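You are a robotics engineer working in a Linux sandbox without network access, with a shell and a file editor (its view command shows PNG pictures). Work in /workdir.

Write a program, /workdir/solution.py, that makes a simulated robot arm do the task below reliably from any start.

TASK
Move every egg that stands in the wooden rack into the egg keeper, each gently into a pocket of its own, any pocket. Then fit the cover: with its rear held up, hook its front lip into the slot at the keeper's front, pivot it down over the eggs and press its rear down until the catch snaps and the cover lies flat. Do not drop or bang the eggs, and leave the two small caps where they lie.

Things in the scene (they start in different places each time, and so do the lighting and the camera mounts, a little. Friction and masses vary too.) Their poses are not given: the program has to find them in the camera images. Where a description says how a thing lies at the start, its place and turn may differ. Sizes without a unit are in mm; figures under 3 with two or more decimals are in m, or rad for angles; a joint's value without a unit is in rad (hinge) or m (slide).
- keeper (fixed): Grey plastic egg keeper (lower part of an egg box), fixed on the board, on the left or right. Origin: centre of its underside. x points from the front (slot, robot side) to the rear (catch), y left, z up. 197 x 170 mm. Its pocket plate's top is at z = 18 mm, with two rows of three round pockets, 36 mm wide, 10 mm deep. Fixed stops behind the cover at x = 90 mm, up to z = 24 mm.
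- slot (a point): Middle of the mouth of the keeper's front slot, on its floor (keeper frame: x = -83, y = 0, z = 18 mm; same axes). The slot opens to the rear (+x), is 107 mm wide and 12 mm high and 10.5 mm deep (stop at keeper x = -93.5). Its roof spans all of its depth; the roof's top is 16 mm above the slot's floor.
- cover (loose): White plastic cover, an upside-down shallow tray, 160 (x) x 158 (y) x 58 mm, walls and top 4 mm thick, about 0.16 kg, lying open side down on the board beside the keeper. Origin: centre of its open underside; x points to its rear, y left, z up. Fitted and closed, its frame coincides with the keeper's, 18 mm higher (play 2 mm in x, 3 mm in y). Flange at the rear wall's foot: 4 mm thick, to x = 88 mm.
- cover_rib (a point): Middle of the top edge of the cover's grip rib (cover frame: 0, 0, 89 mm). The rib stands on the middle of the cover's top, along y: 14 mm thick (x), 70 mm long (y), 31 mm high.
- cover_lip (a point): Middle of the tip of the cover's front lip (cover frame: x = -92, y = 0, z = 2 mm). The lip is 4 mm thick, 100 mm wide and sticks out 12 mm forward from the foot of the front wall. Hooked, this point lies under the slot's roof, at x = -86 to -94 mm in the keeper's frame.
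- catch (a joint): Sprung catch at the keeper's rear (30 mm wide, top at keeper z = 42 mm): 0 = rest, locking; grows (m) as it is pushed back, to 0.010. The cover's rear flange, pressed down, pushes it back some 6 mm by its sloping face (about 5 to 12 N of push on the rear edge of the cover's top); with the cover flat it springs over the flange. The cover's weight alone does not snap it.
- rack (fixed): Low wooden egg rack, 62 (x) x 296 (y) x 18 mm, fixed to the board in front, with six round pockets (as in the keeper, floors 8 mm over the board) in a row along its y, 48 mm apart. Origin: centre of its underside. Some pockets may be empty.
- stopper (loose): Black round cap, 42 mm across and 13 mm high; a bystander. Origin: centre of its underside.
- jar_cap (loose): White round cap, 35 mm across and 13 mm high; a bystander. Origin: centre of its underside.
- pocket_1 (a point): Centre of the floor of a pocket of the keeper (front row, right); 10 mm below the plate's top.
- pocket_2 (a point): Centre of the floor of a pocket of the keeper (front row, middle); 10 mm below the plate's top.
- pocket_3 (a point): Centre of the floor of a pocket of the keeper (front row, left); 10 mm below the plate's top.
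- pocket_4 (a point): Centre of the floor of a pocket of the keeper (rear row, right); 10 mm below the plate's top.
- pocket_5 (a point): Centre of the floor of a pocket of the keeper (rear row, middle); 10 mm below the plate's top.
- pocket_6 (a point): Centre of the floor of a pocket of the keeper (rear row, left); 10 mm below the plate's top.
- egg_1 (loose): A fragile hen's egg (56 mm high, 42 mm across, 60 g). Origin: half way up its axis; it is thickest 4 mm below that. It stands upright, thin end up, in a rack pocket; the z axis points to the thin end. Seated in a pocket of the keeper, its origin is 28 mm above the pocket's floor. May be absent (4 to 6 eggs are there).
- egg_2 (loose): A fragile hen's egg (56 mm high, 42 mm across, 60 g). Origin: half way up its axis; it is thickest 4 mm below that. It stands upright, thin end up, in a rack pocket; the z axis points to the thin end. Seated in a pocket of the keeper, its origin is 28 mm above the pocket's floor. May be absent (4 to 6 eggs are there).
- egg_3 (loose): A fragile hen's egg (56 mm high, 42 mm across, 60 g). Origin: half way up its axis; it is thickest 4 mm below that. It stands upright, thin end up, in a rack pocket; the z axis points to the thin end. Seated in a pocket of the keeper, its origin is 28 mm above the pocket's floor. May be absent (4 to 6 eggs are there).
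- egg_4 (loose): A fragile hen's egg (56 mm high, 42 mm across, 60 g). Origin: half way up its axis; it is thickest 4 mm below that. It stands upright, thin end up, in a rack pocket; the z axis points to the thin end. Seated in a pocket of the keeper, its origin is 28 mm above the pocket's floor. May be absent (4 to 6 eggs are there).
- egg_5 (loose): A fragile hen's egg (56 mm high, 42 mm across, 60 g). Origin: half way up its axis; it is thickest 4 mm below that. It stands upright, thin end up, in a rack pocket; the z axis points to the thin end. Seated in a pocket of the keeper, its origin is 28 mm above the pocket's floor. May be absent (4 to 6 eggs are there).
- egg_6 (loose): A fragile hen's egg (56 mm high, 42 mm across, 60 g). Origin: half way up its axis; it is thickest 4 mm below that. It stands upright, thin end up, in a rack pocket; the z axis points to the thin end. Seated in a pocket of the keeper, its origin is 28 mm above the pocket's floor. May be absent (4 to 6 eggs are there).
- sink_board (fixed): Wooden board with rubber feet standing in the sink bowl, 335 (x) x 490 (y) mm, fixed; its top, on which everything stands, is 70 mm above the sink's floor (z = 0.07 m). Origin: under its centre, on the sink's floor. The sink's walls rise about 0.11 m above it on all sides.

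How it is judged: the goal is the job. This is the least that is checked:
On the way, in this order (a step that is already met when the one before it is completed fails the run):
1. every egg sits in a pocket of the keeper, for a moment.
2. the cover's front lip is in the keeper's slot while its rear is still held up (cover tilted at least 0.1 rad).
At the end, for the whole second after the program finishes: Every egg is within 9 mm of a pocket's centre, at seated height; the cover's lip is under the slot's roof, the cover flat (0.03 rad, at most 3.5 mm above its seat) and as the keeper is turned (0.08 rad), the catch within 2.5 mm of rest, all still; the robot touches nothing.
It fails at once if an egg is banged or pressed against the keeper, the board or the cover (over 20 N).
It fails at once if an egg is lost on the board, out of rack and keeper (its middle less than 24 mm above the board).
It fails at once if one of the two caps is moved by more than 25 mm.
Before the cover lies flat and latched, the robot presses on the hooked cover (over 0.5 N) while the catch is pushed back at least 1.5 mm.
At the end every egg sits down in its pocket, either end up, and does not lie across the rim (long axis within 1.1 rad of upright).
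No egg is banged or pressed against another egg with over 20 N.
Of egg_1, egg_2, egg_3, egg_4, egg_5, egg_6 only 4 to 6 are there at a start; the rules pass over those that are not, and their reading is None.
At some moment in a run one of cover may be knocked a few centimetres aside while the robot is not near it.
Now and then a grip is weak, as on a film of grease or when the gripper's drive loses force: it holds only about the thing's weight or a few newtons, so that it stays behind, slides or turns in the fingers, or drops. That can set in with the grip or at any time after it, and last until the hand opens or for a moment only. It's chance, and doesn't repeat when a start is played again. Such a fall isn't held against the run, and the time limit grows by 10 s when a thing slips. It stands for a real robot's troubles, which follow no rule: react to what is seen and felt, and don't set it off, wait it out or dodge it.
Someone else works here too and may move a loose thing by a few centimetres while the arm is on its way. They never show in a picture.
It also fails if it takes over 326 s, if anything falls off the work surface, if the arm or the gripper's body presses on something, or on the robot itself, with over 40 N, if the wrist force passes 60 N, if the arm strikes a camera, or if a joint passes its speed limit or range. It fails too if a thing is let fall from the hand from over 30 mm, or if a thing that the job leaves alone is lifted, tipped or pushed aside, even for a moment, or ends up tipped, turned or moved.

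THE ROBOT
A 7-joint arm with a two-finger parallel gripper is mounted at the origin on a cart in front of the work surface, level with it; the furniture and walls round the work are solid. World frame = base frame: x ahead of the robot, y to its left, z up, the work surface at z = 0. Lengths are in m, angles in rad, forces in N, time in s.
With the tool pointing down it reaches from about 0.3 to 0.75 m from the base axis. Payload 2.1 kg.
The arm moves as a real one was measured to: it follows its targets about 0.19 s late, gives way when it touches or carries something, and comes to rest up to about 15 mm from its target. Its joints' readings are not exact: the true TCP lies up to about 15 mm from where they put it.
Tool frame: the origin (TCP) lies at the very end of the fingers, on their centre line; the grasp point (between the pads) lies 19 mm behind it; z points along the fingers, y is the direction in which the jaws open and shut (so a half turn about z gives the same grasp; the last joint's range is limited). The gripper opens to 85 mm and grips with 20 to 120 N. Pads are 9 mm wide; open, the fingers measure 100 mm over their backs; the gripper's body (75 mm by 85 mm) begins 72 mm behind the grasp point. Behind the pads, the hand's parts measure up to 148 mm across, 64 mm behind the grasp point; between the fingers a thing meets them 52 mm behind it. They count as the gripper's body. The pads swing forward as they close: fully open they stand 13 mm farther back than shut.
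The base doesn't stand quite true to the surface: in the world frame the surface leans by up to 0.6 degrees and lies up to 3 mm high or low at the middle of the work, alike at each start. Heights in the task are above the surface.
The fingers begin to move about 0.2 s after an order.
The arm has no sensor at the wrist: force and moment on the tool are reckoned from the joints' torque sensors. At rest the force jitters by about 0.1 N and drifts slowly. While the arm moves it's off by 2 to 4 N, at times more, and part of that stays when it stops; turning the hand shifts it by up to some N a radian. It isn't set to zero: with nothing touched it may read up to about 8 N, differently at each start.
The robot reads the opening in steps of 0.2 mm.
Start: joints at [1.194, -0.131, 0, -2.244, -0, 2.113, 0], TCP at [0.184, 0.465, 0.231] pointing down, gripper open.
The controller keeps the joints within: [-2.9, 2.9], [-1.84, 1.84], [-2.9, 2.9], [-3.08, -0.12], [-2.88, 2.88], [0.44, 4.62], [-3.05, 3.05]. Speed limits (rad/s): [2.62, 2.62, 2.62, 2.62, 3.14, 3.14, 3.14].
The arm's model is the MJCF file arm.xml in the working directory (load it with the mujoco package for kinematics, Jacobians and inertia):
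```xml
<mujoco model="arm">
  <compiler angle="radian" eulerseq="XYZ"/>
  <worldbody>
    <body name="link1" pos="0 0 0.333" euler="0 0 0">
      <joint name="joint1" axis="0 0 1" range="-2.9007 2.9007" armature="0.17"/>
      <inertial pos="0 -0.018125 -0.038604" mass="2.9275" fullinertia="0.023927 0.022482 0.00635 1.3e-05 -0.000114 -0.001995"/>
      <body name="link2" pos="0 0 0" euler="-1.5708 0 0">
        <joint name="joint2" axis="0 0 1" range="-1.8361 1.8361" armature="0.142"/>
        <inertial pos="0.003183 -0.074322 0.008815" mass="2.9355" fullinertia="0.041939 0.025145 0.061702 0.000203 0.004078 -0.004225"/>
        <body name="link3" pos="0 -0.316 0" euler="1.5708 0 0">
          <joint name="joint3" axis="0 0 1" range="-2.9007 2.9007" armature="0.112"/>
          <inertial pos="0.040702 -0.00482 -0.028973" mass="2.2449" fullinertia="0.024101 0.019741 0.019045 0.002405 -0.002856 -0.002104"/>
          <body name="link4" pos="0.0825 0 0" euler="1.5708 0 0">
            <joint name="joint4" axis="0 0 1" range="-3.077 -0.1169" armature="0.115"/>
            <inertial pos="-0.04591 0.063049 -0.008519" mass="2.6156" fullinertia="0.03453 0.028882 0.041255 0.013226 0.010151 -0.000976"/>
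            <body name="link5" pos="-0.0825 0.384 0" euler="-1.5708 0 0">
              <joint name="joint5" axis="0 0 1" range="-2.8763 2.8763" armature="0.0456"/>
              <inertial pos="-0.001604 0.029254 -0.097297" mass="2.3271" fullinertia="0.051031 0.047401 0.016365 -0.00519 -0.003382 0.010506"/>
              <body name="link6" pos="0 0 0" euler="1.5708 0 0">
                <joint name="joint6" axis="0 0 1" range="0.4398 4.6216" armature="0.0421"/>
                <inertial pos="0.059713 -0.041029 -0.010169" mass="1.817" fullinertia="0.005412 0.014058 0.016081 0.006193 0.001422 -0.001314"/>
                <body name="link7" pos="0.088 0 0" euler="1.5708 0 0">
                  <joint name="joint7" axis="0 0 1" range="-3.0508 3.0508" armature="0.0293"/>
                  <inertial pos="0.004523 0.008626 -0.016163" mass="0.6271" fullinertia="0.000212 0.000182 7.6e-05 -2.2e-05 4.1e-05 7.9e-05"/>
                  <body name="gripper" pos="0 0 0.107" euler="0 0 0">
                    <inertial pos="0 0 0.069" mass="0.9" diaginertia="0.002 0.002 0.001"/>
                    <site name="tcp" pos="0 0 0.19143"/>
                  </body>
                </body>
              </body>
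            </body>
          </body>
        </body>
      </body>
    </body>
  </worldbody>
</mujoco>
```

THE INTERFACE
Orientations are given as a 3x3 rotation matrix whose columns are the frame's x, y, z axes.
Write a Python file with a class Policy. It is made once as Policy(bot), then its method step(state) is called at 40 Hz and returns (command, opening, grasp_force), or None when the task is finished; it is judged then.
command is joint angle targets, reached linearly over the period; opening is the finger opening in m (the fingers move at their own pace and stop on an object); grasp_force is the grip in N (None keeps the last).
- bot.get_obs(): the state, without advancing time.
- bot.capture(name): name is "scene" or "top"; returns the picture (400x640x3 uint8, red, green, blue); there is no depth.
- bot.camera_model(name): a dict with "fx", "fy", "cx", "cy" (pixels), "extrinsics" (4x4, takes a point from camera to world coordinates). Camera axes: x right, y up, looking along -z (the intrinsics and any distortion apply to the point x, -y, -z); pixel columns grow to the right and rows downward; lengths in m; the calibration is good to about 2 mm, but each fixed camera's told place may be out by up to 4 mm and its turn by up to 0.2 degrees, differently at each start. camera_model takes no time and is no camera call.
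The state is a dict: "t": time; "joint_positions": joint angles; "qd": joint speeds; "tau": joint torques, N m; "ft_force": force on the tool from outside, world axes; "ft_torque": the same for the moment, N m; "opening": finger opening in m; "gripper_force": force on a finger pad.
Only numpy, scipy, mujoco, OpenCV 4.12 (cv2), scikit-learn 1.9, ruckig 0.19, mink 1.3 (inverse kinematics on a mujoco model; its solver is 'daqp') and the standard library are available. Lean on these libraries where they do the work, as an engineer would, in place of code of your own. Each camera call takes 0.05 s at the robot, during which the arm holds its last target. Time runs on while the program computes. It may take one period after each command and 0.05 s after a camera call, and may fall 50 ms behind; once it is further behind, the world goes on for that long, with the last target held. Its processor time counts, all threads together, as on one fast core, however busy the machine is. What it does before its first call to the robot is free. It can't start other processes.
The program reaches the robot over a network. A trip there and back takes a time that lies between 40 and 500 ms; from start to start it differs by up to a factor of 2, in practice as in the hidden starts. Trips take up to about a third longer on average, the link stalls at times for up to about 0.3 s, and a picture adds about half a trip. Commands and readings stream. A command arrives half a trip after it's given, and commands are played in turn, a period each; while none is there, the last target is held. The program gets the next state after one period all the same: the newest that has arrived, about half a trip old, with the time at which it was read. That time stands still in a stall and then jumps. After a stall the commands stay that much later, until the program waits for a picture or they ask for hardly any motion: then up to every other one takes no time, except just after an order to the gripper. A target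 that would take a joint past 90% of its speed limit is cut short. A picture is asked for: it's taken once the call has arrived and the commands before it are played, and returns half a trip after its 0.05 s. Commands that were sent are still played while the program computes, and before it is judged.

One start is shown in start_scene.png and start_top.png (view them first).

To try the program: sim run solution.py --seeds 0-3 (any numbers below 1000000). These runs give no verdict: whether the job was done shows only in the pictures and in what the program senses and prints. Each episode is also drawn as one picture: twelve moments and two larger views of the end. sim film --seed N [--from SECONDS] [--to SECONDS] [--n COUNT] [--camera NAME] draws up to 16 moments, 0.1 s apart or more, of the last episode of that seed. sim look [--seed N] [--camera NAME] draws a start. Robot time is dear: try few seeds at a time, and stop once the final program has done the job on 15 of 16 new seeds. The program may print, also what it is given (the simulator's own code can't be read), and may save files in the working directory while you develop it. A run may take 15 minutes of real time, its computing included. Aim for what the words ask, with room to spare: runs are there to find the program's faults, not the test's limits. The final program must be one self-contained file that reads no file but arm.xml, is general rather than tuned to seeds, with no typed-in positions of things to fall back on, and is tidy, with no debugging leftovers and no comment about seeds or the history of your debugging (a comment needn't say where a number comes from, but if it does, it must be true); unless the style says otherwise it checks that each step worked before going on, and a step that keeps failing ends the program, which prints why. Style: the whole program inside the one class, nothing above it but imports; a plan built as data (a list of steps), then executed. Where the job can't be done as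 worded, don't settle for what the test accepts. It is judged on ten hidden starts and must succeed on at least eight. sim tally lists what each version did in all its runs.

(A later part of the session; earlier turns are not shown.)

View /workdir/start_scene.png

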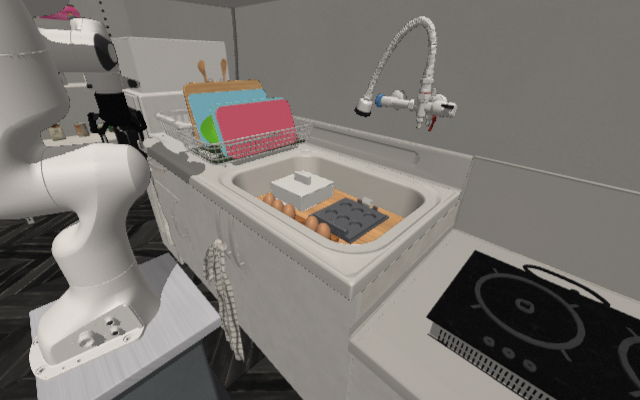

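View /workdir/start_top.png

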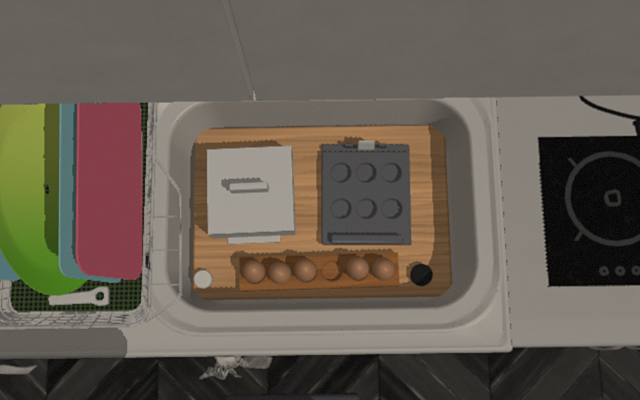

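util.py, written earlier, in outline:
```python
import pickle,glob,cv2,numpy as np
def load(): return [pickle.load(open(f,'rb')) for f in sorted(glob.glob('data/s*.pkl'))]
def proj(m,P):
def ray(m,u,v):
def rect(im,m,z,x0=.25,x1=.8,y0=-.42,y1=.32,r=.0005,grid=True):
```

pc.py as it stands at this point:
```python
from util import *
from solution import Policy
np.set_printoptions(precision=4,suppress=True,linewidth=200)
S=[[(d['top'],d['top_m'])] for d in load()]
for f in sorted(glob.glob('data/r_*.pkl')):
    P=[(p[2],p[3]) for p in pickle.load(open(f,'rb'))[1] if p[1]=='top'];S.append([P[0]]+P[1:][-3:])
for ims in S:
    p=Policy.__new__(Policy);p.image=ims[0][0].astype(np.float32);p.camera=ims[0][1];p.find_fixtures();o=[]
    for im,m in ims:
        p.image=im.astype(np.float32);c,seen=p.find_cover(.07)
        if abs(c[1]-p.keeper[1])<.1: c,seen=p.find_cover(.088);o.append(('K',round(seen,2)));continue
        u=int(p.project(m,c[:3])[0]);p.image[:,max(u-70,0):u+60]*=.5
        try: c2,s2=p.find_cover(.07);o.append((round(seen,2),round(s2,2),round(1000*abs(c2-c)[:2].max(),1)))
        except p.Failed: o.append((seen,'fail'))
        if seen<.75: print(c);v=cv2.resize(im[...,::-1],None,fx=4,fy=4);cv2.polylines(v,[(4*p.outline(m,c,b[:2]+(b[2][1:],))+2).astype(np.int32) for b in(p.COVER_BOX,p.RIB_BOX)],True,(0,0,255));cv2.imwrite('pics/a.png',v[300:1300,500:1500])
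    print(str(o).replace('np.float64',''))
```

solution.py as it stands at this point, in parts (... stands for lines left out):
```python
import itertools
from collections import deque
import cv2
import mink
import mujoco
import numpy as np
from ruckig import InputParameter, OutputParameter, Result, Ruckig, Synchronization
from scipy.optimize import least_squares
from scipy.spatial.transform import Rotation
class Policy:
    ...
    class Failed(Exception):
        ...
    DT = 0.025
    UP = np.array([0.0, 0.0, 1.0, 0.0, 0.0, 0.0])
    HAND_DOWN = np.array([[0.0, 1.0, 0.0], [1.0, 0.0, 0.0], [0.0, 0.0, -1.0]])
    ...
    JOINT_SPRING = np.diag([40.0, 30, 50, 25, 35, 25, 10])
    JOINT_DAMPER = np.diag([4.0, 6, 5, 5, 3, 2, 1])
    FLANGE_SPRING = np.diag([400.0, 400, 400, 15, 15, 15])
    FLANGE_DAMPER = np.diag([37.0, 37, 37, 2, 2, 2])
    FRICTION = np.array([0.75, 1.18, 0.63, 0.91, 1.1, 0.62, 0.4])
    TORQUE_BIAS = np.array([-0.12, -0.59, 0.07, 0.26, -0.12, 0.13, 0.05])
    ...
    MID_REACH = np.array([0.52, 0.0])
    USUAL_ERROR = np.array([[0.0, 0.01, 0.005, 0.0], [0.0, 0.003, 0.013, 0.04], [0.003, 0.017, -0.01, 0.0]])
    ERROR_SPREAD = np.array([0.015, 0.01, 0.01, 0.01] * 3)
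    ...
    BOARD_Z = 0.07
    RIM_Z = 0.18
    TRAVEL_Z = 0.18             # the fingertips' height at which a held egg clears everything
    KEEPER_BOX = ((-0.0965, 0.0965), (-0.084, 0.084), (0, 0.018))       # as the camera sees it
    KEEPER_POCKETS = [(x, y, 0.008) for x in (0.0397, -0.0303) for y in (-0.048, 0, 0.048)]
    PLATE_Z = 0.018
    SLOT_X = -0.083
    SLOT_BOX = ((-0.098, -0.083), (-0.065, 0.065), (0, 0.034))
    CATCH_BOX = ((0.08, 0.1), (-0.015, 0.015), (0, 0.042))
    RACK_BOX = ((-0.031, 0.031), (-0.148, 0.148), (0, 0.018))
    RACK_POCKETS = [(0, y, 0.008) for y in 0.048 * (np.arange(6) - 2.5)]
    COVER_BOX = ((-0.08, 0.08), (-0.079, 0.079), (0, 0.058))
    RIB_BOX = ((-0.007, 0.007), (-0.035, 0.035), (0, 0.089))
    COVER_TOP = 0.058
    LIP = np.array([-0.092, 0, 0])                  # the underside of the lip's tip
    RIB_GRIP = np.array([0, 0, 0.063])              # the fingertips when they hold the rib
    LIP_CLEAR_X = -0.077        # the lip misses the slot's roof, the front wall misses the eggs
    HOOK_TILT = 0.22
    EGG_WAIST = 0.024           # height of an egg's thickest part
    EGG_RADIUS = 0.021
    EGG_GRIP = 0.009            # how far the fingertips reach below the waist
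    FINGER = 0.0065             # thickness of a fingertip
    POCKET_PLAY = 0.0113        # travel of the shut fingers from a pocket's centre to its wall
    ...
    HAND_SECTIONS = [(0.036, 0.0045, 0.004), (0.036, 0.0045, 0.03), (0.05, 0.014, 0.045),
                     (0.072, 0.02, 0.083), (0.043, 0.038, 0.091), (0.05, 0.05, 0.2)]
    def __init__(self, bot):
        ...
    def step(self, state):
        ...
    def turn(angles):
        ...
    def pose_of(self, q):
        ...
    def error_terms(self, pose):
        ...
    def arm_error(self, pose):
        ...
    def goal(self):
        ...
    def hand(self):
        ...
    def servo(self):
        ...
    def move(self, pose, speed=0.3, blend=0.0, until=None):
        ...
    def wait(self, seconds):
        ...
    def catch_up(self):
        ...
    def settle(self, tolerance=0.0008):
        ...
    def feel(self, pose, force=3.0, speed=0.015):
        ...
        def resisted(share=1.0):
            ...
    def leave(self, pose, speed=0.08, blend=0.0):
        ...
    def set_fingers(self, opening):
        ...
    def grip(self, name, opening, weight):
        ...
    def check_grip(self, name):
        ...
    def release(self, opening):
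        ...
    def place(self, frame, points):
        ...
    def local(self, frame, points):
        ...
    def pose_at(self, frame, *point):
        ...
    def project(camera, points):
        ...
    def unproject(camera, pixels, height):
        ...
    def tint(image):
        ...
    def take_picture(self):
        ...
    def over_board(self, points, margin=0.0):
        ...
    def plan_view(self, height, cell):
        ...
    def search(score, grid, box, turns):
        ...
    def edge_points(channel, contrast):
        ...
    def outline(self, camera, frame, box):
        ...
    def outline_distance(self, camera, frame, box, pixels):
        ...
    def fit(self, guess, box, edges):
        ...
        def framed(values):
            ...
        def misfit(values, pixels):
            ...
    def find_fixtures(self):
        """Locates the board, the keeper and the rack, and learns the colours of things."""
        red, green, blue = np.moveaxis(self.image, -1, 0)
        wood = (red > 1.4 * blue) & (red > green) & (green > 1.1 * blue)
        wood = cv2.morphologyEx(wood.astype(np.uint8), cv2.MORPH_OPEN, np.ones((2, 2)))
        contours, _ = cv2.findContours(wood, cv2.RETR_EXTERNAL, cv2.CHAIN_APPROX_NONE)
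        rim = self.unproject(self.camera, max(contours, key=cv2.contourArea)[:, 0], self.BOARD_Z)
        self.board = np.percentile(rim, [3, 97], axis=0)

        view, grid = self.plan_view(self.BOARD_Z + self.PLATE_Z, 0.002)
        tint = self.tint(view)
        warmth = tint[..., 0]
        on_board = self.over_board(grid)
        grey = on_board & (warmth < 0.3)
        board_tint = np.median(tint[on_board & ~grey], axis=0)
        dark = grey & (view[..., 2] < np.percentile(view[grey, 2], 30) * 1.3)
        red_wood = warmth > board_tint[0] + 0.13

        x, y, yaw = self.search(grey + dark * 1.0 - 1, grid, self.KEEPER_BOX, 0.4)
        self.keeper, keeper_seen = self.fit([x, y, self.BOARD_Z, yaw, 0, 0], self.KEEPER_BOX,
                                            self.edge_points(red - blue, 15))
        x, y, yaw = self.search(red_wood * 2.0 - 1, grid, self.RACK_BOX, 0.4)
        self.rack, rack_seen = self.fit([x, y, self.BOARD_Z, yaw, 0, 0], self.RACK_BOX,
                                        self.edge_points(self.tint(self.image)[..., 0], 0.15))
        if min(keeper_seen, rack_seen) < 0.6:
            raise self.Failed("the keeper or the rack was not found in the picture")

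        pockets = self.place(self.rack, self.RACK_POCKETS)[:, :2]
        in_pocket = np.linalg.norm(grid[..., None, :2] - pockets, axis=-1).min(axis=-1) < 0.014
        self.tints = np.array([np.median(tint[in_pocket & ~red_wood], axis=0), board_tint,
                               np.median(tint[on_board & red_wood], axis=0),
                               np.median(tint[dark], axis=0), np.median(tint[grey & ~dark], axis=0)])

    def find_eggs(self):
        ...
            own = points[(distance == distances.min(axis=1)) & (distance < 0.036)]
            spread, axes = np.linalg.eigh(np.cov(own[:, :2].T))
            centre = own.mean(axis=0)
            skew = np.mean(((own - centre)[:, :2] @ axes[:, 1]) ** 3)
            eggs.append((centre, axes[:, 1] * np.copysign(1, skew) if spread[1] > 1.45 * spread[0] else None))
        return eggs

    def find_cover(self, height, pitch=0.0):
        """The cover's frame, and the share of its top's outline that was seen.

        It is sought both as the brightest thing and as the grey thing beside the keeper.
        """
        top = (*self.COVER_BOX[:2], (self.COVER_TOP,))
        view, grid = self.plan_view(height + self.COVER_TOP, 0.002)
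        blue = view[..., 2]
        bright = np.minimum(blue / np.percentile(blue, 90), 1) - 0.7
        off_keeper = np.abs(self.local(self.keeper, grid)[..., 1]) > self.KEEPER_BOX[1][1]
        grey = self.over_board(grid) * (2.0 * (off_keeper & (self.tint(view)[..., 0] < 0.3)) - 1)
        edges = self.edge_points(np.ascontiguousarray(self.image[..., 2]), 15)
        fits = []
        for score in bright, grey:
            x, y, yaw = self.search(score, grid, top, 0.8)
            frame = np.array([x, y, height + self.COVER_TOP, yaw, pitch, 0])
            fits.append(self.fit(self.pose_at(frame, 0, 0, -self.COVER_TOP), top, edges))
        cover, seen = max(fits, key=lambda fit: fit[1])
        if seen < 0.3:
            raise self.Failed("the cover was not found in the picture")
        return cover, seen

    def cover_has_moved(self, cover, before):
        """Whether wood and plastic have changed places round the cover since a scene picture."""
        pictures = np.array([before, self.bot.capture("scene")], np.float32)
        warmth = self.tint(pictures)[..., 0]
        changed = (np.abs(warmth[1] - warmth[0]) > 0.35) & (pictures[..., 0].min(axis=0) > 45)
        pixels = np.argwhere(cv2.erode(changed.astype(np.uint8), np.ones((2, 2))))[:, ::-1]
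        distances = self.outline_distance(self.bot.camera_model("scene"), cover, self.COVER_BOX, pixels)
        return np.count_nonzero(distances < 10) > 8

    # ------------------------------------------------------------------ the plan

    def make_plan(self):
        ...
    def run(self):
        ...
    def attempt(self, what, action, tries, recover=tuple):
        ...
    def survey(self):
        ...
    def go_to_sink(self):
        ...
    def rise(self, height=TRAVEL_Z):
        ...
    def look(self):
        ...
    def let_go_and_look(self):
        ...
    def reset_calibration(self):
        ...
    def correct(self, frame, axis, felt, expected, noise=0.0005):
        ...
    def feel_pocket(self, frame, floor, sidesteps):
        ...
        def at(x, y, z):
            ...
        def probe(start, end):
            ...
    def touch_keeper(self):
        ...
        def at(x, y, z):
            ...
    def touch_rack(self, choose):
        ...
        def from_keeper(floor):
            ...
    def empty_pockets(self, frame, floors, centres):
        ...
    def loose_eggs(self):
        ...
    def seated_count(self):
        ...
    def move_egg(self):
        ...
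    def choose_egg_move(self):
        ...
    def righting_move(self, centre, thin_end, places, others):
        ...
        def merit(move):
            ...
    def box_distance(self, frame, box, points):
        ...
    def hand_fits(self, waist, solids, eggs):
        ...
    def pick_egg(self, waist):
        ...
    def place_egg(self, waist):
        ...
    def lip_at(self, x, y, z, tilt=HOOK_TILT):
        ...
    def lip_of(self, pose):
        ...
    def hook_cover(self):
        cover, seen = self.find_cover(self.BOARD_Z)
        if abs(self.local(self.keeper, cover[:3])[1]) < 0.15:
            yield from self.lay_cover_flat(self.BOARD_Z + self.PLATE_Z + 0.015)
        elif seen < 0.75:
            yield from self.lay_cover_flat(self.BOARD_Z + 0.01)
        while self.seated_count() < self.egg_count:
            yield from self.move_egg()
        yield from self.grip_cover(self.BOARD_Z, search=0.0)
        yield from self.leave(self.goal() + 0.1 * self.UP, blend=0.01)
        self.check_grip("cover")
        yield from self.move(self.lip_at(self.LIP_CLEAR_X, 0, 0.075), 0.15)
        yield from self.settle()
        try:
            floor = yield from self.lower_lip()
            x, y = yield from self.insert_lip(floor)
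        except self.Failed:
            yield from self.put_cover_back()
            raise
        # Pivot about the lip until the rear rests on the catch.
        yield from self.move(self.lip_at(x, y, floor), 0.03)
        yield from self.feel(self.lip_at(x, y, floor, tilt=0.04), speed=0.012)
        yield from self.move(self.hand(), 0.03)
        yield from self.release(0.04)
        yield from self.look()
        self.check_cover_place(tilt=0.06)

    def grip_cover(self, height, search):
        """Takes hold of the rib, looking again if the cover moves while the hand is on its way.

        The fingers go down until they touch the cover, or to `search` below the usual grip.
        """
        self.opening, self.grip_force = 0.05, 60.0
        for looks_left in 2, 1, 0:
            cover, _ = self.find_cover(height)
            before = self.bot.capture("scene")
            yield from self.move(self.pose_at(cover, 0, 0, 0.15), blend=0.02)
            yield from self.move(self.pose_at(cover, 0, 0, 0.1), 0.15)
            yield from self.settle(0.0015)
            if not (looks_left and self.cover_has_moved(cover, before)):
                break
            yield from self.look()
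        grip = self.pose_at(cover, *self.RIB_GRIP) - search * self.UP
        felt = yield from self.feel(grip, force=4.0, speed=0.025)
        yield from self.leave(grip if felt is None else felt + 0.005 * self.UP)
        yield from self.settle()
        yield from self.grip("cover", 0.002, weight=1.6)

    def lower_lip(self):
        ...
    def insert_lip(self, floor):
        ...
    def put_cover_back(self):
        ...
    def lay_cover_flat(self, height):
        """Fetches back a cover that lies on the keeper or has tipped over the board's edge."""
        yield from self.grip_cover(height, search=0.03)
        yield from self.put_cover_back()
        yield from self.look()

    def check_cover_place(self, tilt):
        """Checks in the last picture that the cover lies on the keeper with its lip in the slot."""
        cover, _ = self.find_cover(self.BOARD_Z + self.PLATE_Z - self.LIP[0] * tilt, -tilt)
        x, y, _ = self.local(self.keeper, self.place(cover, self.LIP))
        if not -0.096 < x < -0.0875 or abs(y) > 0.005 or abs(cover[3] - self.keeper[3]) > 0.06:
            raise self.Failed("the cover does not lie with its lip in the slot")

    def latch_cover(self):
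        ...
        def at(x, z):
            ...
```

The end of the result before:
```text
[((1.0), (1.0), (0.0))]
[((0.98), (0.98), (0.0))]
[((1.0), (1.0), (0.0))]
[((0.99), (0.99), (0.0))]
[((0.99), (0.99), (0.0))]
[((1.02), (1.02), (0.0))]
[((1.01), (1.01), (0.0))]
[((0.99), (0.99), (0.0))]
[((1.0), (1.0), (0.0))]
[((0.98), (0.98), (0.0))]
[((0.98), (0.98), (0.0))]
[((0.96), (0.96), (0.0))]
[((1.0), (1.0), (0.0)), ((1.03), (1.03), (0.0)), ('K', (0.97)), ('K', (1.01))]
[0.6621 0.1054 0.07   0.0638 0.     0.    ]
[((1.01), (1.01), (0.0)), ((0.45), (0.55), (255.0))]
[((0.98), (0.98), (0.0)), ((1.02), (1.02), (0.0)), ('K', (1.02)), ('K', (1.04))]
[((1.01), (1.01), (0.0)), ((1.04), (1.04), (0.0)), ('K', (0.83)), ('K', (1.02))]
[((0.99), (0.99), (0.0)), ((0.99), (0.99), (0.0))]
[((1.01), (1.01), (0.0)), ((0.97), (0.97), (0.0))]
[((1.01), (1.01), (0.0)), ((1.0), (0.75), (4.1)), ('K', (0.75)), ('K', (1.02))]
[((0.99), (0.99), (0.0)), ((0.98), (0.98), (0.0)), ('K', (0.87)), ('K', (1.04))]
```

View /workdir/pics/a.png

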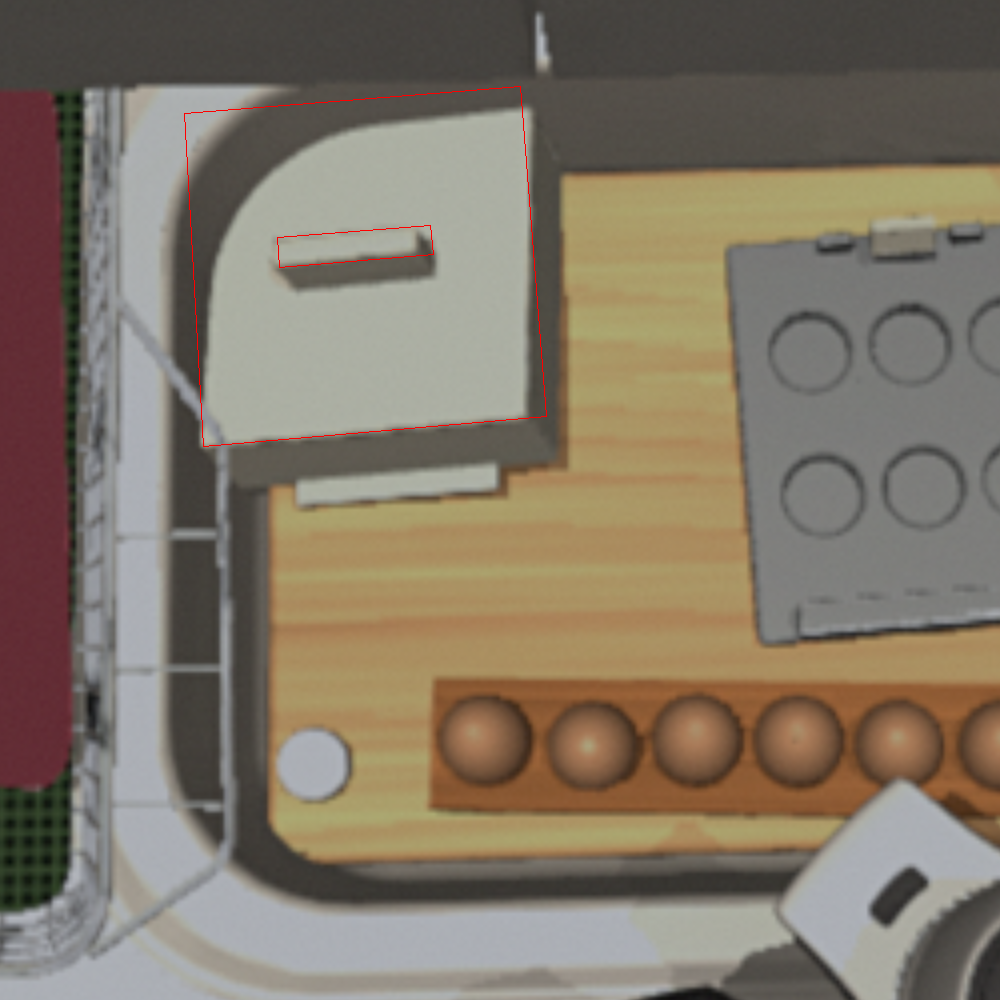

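```bash
cd /workdir; python - <<'E'
s=open('solution.py').read()
def between(a,b,new):
    global s
    i=s.index(a);j=s.index(b,i) if b else len(s);s=s[:i]+new+s[j:]
between('        It is sought both','        top = (','''        It is sought as the brightest thing and, if there is a large grey patch beside the
        keeper, as that patch.
        """
''')
between("        grey = self.over_board(grid) * (2.0","            x, y, yaw = self.search(score",'''        on_board = self.over_board(grid)
        grey = on_board & off_keeper & (self.tint(view)[..., 0] < 0.3)
        scores = [bright]
        if grey.sum() * 0.002 ** 2 > 0.009:
            scores = [np.where(off_keeper, bright, -0.3), 2.0 * grey - on_board]
        edges = self.edge_points(np.ascontiguousarray(self.image[..., 2]), 15)
        fits = []
        for score in scores:
''')
open('solution.py','w').write(s)
E
python pc.py | tail -9; cat solution.py devtail.py > dev.py; time sim run dev.py --seeds 8,10,11,12
```

```text
[((0.96), (0.96), (0.0))]
[0.3619 0.1503 0.07   0.0591 0.     0.    ]
[0.3638 0.1517 0.07   0.0048 0.     0.    ]
[((1.0), (1.0), (0.0)), ((1.03), (1.03), (0.0)), ((0.5580244716895593), 'fail'), ((0.6604913126134168), 'fail')]
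[0.6621 0.1054 0.07   0.0638 0.     0.    ]
[((1.01), (1.01), (0.0)), ((0.45), (0.5), (20.4))]
[0.3619 0.1859 0.07   0.0221 0.     0.    ]
[0.3614 0.1871 0.07   0.01   0.     0.    ]
[((0.98), (0.98), (0.0)), ((1.02), (1.02), (0.0)), ((0.5903496014882733), 'fail'), ((0.6463624556647718), 'fail')]
seed 8: ran (191.94 s, 5.79 s of it while the program computed)
  peaks (forces smoothed over 0.04 s; joint_speed as a share of its limit): {'wrist_N': 9.94, 'joint_speed': 0.6}; upsets: ['cover was moved 16 mm at 5.1 s', 'cover knocked at 24.7 s']
  printed:
    140.4 eggs [[-30.1, -0.5], [40.5, 49.7], [-29.3, -46.4], [40.2, 0.2], [40.5, -47.6], [-29.7, 49.7]]
      lay flat 140.4083 (array([0.6399, 0.0906, 0.07  , 0.0119, 0.    , 0.    ]), np.float64(0.5402274686436902))
      146.1 press True [ 67.3 238.8   9.8] [ 0.4 -0.1  4.2]
    149 s: could not hook the cover: the cover is not in the fingers.
    152.7 eggs [[40.2, 0.3], [-30.1, -0.5], [40.6, 49.8], [-29.8, 49.8], [-29.3, -46.3], [40.5, -47.6]]
      lay flat 152.6583 (array([0.6385, 0.0905, 0.07  , 0.02  , 0.    , 0.    ]), np.float64(0.47005423859252704))
      158.3 press True [ 67.4 238.7   9.5] [-0.4 -1.3  5.6]
    161 s: could not hook the cover: the cover is not in the fingers.
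    164.9 eggs [[-30.1, -0.5], [40.5, 49.8], [-29.7, 49.7], [-29.3, -46.4], [40.2, 0.2], [40.5, -47.6]]
      lay flat 164.9417 (array([ 0.6327,  0.0895,  0.07  , -0.0177,  0.    ,  0.    ]), np.float64(0.4599847977302398))
      170.7 press True [ 68.2 237.8   9.8] [ 0.6 -0.9  5.1]
    173 s: could not hook the cover: the cover is not in the fingers.
    177.2 eggs [[40.2, 0.2], [-30.1, -0.5], [40.5, 49.8], [-29.3, -46.4], [40.5, -47.6], [-29.7, 49.7]]
      lay flat 177.2083 (array([ 0.6623,  0.1064,  0.07  , -0.0407,  0.    ,  0.    ]), np.float64(0.5324894538848916))
      183.2 press True [ 68.2 237.8   9.5] [-0.  -1.   4.7]
    186 s: could not hook the cover: the cover is not in the fingers.
    Giving up: could not hook the cover in 4 tries.
    data/r_5868_1527.pkl lag 9 M [  6.3   9.6   6.4  -0.1  -1.2  -1.7  12.8  40.8   4.4  17.7 -10.3  -0.1]
seed 10: ran (177.6 s, 4.98 s of it while the program computed)
  peaks (forces smoothed over 0.04 s; joint_speed as a share of its limit): {'wrist_N': 10.71, 'joint_speed': 0.6}; upsets: ['cover knocked at 49.8 s']
  printed:
    141.1 eggs [[-28.6, -46.8], [39.0, -50.4], [39.0, -0.1], [39.4, 46.0], [-30.0, 44.6], [-31.3, -0.9]]
      156.9 feel lip False [-78.3  -0.9  11.6] -0.217
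      159.3 feel lip True [-76.9   0.3  -1.8] -0.221
      162.8 feel lip True [-93.6   0.4   1.3] -0.235
      165.2 feel lip True [-94.5   1.    0.1] -0.079
    169 s: could not hook the cover: the cover was not found in the picture.
    170.7 eggs []
    171 s: could not hook the cover: the cover was not found in the picture.
    172.5 eggs []
    173 s: could not hook the cover: the cover was not found in the picture.
    174.1 eggs []
    174 s: could not hook the cover: the cover was not found in the picture.
    Giving up: could not hook the cover in 4 tries.
    data/r_6003_2227.pkl lag 9 M [  4.6   8.5   4.4   0.4  -3.8  -3.6  12.9  41.5   4.5  18.2 -10.4  -0.2]
seed 11: ran (216.77 s, 8.39 s of it while the program computed)
  peaks (forces smoothed over 0.04 s; joint_speed as a share of its limit): {'wrist_N': 12.82, 'joint_speed': 0.6}; upsets: ['cover knocked at 27.2 s']
  printed:
    32 s: could not move an egg: the grip on the egg is weak.
    86 s: could not move an egg: the grip on the egg is weak.
    134.2 eggs [[-32.2, -48.6], [40.7, 1.6], [40.2, 49.8], [40.2, -48.4]]
    143 s: could not hook the cover: the grip on the cover is weak.
    146.9 eggs [[-32.3, -48.6], [40.8, 1.6], [40.2, 49.8], [40.2, -48.4]]
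      164.6 feel lip False [-77.6  -1.1  11.3] -0.218
      167.5 feel lip True [-76.4   0.2  -1.7] -0.222
      171.4 feel lip True [-93.7  -0.2   1.2] -0.236
      174.4 feel lip True [-94.8   0.7   1.4] -0.047
    178 s: could not hook the cover: the cover was not found in the picture.
    180.2 eggs []
      lay flat 180.1667 (array([ 0.4507, -0.3715,  0.07  , -0.3051,  0.    ,  0.    ]), np.float64(0.3421185061414138))
      cover moved 183.9833
      193.5 press True [-208.7 -196.5   22.7] [-2.4  0.6  5.1]
    196 s: could not hook the cover: the cover is not in the fingers.
    199.9 eggs []
      lay flat 199.925 (array([ 0.335 , -0.3672,  0.07  ,  0.7847,  0.    ,  0.    ]), np.float64(0.3585612598866352))
      207.8 press True [-208.7 -196.2   22.6] [-0.6  2.   4.3]
    211 s: could not hook the cover: the cover is not in the fingers.
    Giving up: could not hook the cover in 4 tries.
    data/r_5740_1751.pkl lag 20 M [ 11.2   8.9   8.6  -0.2  -1.   -2.9  13.4  41.    4.4  17.3 -10.2  -0.1]
seed 12: ran (202.25 s, 6.81 s of it while the program computed)
  peaks (forces smoothed over 0.04 s; joint_speed as a share of its limit): {'wrist_N': 15.76, 'joint_speed': 0.6}; upsets: ['cover knocked at 10.1 s']
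  printed:
    131.3 eggs [[41.8, -44.3], [41.0, 46.7], [-29.5, 1.8], [41.3, -1.4], [-30.0, -44.6]]
      147.4 feel lip False [-77.5   1.3  11.3] -0.218
      149.8 feel lip True [-76.5  -0.2  -1.5] -0.222
      153.2 feel lip True [-93.6  -0.1   2. ] -0.237
      156.2 feel lip True [-94.5  -1.6   2.6] -0.044
      seen lip [-282.3 -472.6   18.1] 0.821
    160 s: could not hook the cover: the cover does not lie with its lip in the slot.
    162.2 eggs []
      lay flat 162.2417 (array([ 0.3464, -0.3645,  0.07  ,  0.7589,  0.    ,  0.    ]), np.float64(0.3076852771516445))
      169.6 press True [-210.9 -396.5   23.1] [1.9 1.5 4.2]
    172 s: could not hook the cover: the cover is not in the fingers.
    175.9 eggs []
      lay flat 175.9 (array([ 0.348 , -0.1783,  0.07  ,  0.7429,  0.    ,  0.    ]), np.float64(0.5550207123690802))
      181.6 press True [-228.8 -220.4   22.9] [-1.   3.6  8.2]
    185 s: could not hook the cover: the cover is not in the fingers.
    188.2 eggs []
      lay flat 188.15 (array([ 0.3485, -0.1798,  0.07  ,  0.7883,  0.    ,  0.    ]), np.float64(0.5681472646379635))
      193.7 press True [-228.3 -221.4   23.1] [-0.1  1.3  3.9]
    197 s: could not hook the cover: the cover is not in the fingers.
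    Giving up: could not hook the cover in 4 tries.
    data/r_5906_265.pkl lag 13 M [  5.   11.3   3.7   0.2  -4.1   7.   12.5  40.1   4.5  19.1 -10.2   0.2]
seed 8 drawn, picture: /workdir/pics/film_29_8.png
seed 10 drawn, picture: /workdir/pics/film_29_10.png
seed 11 drawn, picture: /workdir/pics/film_29_11.png
seed 12 drawn, picture: /workdir/pics/film_29_12.png
4 run
Traceback (most recent call last):
  File "/workdir/pc.py", line 10, in <module>
    p.image=im.astype(np.float32);c,seen=p.find_cover(.07)
                                         ~~~~~~~~~~~~^^^^^
  File "/workdir/solution.py", line 455, in find_cover
    raise self.Failed("the cover was not found in the picture")
solution.Policy.Failed: the cover was not found in the picture

real	20m22.973s
user	0m0.054s
sys	0m0.016s
```

```bash
cd /workdir; python - <<'E'
s=open('solution.py').read()
def between(a,b,new):
    global s
    i=s.index(a);j=s.index(b,i) if b else len(s);s=s[:i]+new+s[j:]
between("    def find_cover(","    def cover_has_moved",'''    def find_cover(self, height, pitch=0.0):
        """The cover's frame, and whether its top was seen to lie as assumed.

        If not, the frame is a rough one, in the middle of the cover's bright top.
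        """
        top = (*self.COVER_BOX[:2], (self.COVER_TOP,))
        view, grid = self.plan_view(height + self.COVER_TOP, 0.002)
        blue, grey = view[..., 2], self.tint(view)[..., 0] < 0.3
        ground = self.unproject(self.camera, self.project(self.camera, grid.reshape(-1, 3)), self.BOARD_Z)
        on_board = self.over_board(ground.reshape(grid.shape), margin=-0.005)
        off_keeper = np.abs(self.local(self.keeper, grid)[..., 1]) > self.KEEPER_BOX[1][1]
        if np.sum(grey & on_board & off_keeper) * 0.002 ** 2 > 0.009:
            grey &= off_keeper
        bright = grey & (blue > 0.8 * np.percentile(blue[grey & on_board], 70))
        edges = self.edge_points(np.ascontiguousarray(self.image[..., 2]), 15)
        guesses = []
        for score in 2.0 * (bright & self.over_board(grid, margin=0.03)) - 1, (2.0 * grey - 1) * on_board:
            x, y, yaw = self.search(score, grid, top, 0.8)
            frame = np.array([x, y, height + self.COVER_TOP, yaw, pitch, 0])
            guesses.append(self.pose_at(frame, 0, 0, -self.COVER_TOP))
            cover, seen = self.fit(guesses[-1], top, edges)
            if seen > 0.72:
                return cover, True
        if np.mean(bright[self.box_distance(guesses[0], self.COVER_BOX, grid - [0, 0, 0.03]) < 0]) < 0.5:
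            raise self.Failed("the cover was not found in the picture")
        return guesses[0], False

''')
s=s.replace('''        cover, seen = self.find_cover(self.BOARD_Z)
''','''        cover, flat = self.find_cover(self.BOARD_Z)
''').replace("elif seen < 0.75:","elif not flat:")
s=s.replace("yield from self.grip_cover(self.BOARD_Z, search=0.0)","yield from self.grip_cover(self.BOARD_Z, opening=0.05, search=0.0)").replace("self.grip_cover(height, search=0.03)","self.grip_cover(height, opening=0.068, search=0.03)").replace("def grip_cover(self, height, search)","def grip_cover(self, height, opening, search)").replace("self.opening, self.grip_force = 0.05, 60.0","self.opening, self.grip_force = opening, 60.0")
s=s.replace("yield from self.leave(grip if felt is None else felt + 0.005 * self.UP)","yield from self.leave(grip if felt is None else felt + 0.006 * self.UP)")
open('solution.py','w').write(s)
E
cat > pc.py <<'E'
from util import *
from solution import Policy
np.set_printoptions(precision=4,suppress=True,linewidth=200)
S=[('s',[(d['top'],d['top_m'])]) for d in load()]
for f in sorted(glob.glob('data/r_*.pkl')):
    P=[(p[2],p[3]) for p in pickle.load(open(f,'rb'))[1] if p[1]=='top'];S.append((f[7:-4],[P[0]]+P[1:][-6:]))
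for n,ims in S:
    p=Policy.__new__(Policy);p.image=ims[0][0].astype(np.float32);p.camera=ims[0][1];p.find_fixtures();o=[]
    for im,m in ims:
        p.image=im.astype(np.float32);c,ok=p.find_cover(.07);a=(.07,0)
        if abs(c[1]-p.keeper[1])<.1:
            a=(.088+.092*.06,-.06);c,ok=p.find_cover(*a);o.append('K%s'%(1000*p.local(p.keeper,p.place(c,p.LIP))[:2]).round(1))
        if not ok: o.append('ROUGH%s'%c[[0,1,3]])
        u=int(p.project(m,c[:3])[0]);r=[]
        for w in(68,3):
            p.image=im.astype(np.float32);p.image[:,max(u-70,0):u+w]*=.55
            try: c2,s2=p.find_cover(*a);r.append('%.0f%s'%(1000*abs(c2-c)[:2].max(),'' if s2 else 'r'))
            except p.Failed: r.append('fail')
        o.append('/'.join(r))
    print(n,*o)
E
python pc.py
```

```text
s 0/0
s 0/0
s 0/0
s 0/0
s 0/0
s 0/0
s 0/0
s 0/0
s 0/8
s 0/0
s 0/0
s 0/0
5740_1751 0/0 0/0 K[-93.    0.2] 0/0 K[-92.9   0.2] 0/0 K[-93.    0.2] 0/0 K[-93.    0.2] 0/0 K[-93.    0.2] 0/0
5854_62 0/0 0/0 0/0 0/0 0/0 K[-92.5  -0. ] 0/0 K[-89.   -0.1] 0/0
5868_1527 0/8 ROUGH[0.6618 0.107  0.01  ] 0r/fail ROUGH[0.6638 0.107  0.01  ] 0r/fail ROUGH[0.6638 0.107  0.01  ] 0r/fail ROUGH[0.6638 0.107  0.01  ] 0r/fail ROUGH[0.6638 0.107  0.01  ] 0r/fail ROUGH[0.6638 0.107  0.01  ] 0r/fail
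5873_119 0/0 0/0 0/0 0/0 0/0 K[-93.2  -2.6] 0/0 K[-89.7  -2.4] 0/0
5906_265 0/0 0/0 K[-93.1  -1.5] 0/0 K[-93.1  -1.5] 0/0 K[-93.1  -1.5] 0/0 K[-93.1  -1.5] 0/0 K[-93.1  -1.5] 0/0
5937_2112 0/0 0/0 0/0 0/0 0/0 K[-93.6   1.8] 0/0 K[-89.5   1.9] 0/0
5937_2218 0/0 0/0
5938_211 0/0 0/0
6002_1735 0/0 0/0 0/0 0/0 0/0 K[-93.2   1.1] 0/0 K[-90.   1.] 0/0
6003_2227 0/0 0/0 K[-93.8  -0.4] 0/0 K[-93.7  -0.4] 0/0 K[-93.7  -0.4] 0/0 K[-93.7  -0.4] 0/0 K[-93.7  -0.4] 0/0
6068_2219 0/0 0/0 0/0 0/0 0/0 K[-92.9   1. ] 0/0 K[-88.2   0.8] 0/2
```

```bash
cd /workdir; python - <<'E'
s=open('solution.py').read()
def rep(a,b):
    global s
    assert a in s,a
    s=s.replace(a,b)
rep('''            cover, seen = self.fit(guesses[-1], top, edges)
            if seen > 0.72:
                return cover, True
''','''        cover, seen = max((self.fit(guess, top, edges) for guess in guesses), key=lambda fit: fit[1])
        if seen > 0.72:
            return cover, True
''')
rep("        cover, _ = self.find_cover(self.BOARD_Z + self.PLATE_Z - ","        cover, sharp = self.find_cover(self.BOARD_Z + self.PLATE_Z - ")
rep("if not -0.096 < x < -0.0875 or abs(y) > 0.005 or abs(cover[3] - self.keeper[3]) > 0.06:","if not (sharp and -0.097 < x < -0.0875 and abs(y) < 0.005 and abs(cover[3] - self.keeper[3]) < 0.06):")
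open('solution.py','w').write(s)
E
python pc.py | tail -12
cat > exp5.py <<'E'
    def make_plan(s):
        s.egg_count=1;s.n=0 if abs(s.keeper[1]+.1527)>.002 else 5
        return [("go",s.go_to_sink,1),("touch",s.touch_keeper,1),("egg",s.move_egg,2),("hook",s.hook_cover,4),("latch",s.latch_cover,2)]
    def lower_lip(s):
        s.n+=1
        if s.n==1:
            yield from s.move(s.lip_at(-.07,.004,.025),.03);yield from s.release(.03);s.opening=.002;yield from s.wait(1)
        return (yield from super().lower_lip())
    def insert_lip(s,f):
        r=yield from super().insert_lip(f)
        if s.n==2: raise s.Failed('test')
        return r
E
cat solution.py devtail.py exp5.py > dev.py; time sim run dev.py --seeds 8,10
```

```text
s 0/0
5740_1751 0/0 0/0 K[-93.    0.2] 0/0 K[-92.9   0.2] 0/0 K[-93.    0.2] 0/0 K[-93.    0.2] 0/0 K[-93.    0.2] 0/0
5854_62 0/0 0/0 0/0 0/0 0/0 K[-92.5  -0. ] 0/0 K[-89.   -0.1] 0/0
5868_1527 0/8 ROUGH[0.6618 0.107  0.01  ] 0r/fail ROUGH[0.6638 0.107  0.01  ] 0r/fail ROUGH[0.6638 0.107  0.01  ] 0r/fail ROUGH[0.6638 0.107  0.01  ] 0r/fail ROUGH[0.6638 0.107  0.01  ] 0r/fail ROUGH[0.6638 0.107  0.01  ] 0r/fail
5873_119 0/0 0/0 0/0 0/0 0/0 K[-93.2  -2.6] 0/0 K[-89.7  -2.4] 0/0
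5906_265 0/0 0/0 K[-93.1  -1.5] 0/0 K[-93.1  -1.5] 0/0 K[-93.1  -1.5] 0/0 K[-93.1  -1.5] 0/0 K[-93.1  -1.5] 0/0
5937_2112 0/0 0/0 0/0 0/0 0/0 K[-93.6   1.8] 0/0 K[-89.5   1.9] 0/0
5937_2218 0/0 0/0
5938_211 0/0 0/0
6002_1735 0/0 0/0 0/0 0/0 0/0 K[-93.2   1.1] 0/0 K[-90.   1.] 0/0
6003_2227 0/0 0/0 K[-93.8  -0.4] 0/0 K[-93.7  -0.4] 0/0 K[-93.7  -0.4] 0/0 K[-93.7  -0.4] 0/0 K[-93.7  -0.4] 0/0
6068_2219 0/0 0/0 0/0 0/0 0/0 K[-92.9   1. ] 0/0 K[-88.2   0.8] 0/2
seed 8: ran (104.87 s, 3.18 s of it while the program computed)
  peaks (forces smoothed over 0.04 s; joint_speed as a share of its limit): {'wrist_N': 17.3, 'joint_speed': 0.6}; upsets: ['cover was moved 16 mm at 5.0 s', 'cover knocked at 24.7 s']
  printed:
    40.2 eggs [[-156.5, -24.5], [-141.0, 164.9], [-133.8, 214.4], [-146.2, 69.6], [-141.7, 116.5], [40.6, -47.5]]
      lay flat 40.225 (array([0.6638, 0.107 , 0.07  , 0.01  , 0.    , 0.    ]), False)
      56.5 feel lip True [-41.9 210.2  -6.2] -0.016
      75.1 feel lip False [-78.2  -0.8  11.5] -0.217
      77.5 feel lip True [-76.7  -0.1  -1.4] -0.222
      81.3 feel lip True [-94.    0.    2.1] -0.234
      84.1 feel lip True [-94.9   0.4   1.4] -0.046
      seen lip [-93.   -0.8  18.1] 0.0
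      94.4 press True [66.8 -0.5  8.2] [-1.5  1.  12. ]
      96.6 press True [64.5 -0.1 -0. ] [-1.   0.3 14.7]
      100.1 press True [68.  -0.3  0.7] [ 0.1 -1.2  3.9]
      seen lip [-93.2  -1.2  18. ] 0.0
    Done: 1 eggs are in the keeper and the cover is latched.
    data/r_5868_1527.pkl lag 9 M [ 6.1  6.8  4.4  0.5 -1.4  2.8 13.1 40.   4.5 17.4 -9.8 -0. ]
seed 10: ran (160.87 s, 5.03 s of it while the program computed)
  peaks (forces smoothed over 0.04 s; joint_speed as a share of its limit): {'wrist_N': 18.58, 'joint_speed': 0.6}; upsets: ['cover knocked at 57.9 s']
  printed:
    40.0 eggs [[-171.2, 172.3], [-178.8, 263.9], [-176.6, 217.5], [-162.7, 73.3], [39.0, -50.5], [-169.2, 123.0]]
    55 s: could not hook: the cover is not in the fingers.
    58.6 eggs [[-171.2, 172.2], [-162.5, 73.2], [-169.3, 123.0], [-179.0, 264.0], [-177.0, 217.5]]
      lay flat 58.625 (array([ 0.6477, -0.2141,  0.07  , -0.05  ,  0.    ,  0.    ]), False)
      66.1 press True [36.1 17.4 -5.5] [-0.7  3.1  6.8]
      77.5 feel lip True [-98.3 207.3 -16.8] -0.013
      95.7 feel lip False [-78.4  -1.   11.6] -0.217
      98.1 feel lip True [-76.9   0.1  -1.5] -0.221
      101.4 feel lip True [-93.8   0.4   1.9] -0.234
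      110.7 feel lip True [-99.4 207.6 -18.8] -0.006
    112 s: could not hook: test.
    115.2 eggs [[37.3, -50.1], [-178.8, 263.8], [-162.5, 73.3], [-176.7, 217.5], [-170.9, 172.4], [-169.3, 123.1]]
      129.8 feel lip False [-78.4  -1.1  11.6] -0.217
      132.5 feel lip True [-76.6   0.1  -1.8] -0.222
      135.9 feel lip True [-93.7   0.3   1.5] -0.234
      138.7 feel lip False [-94.9   0.8   2.4] -0.042
      seen lip [-91.3  -1.2  18.1] 0.0
      149.4 press True [66.5  0.   8.2] [-1.2  3.2 11.2]
      152.2 press True [64.5 -0.  -0. ] [-0.2  3.6 14.2]
      155.6 press True [67.8 -0.3  0.7] [-0.4  1.7  3.8]
      seen lip [-93.   -1.4  18. ] -0.001
    Done: 1 eggs are in the keeper and the cover is latched.
    data/r_6003_2227.pkl lag 10 M [ 4.8  6.6  4.8  0.8 -4.1  3.2 13.4 40.   4.6 17.5 -9.9 -0.1]
seed 8 drawn, picture: /workdir/pics/film_31_8.png
seed 10 drawn, picture: /workdir/pics/film_31_10.png
2 run

real	13m9.280s
user	0m0.038s
sys	0m0.030s
```

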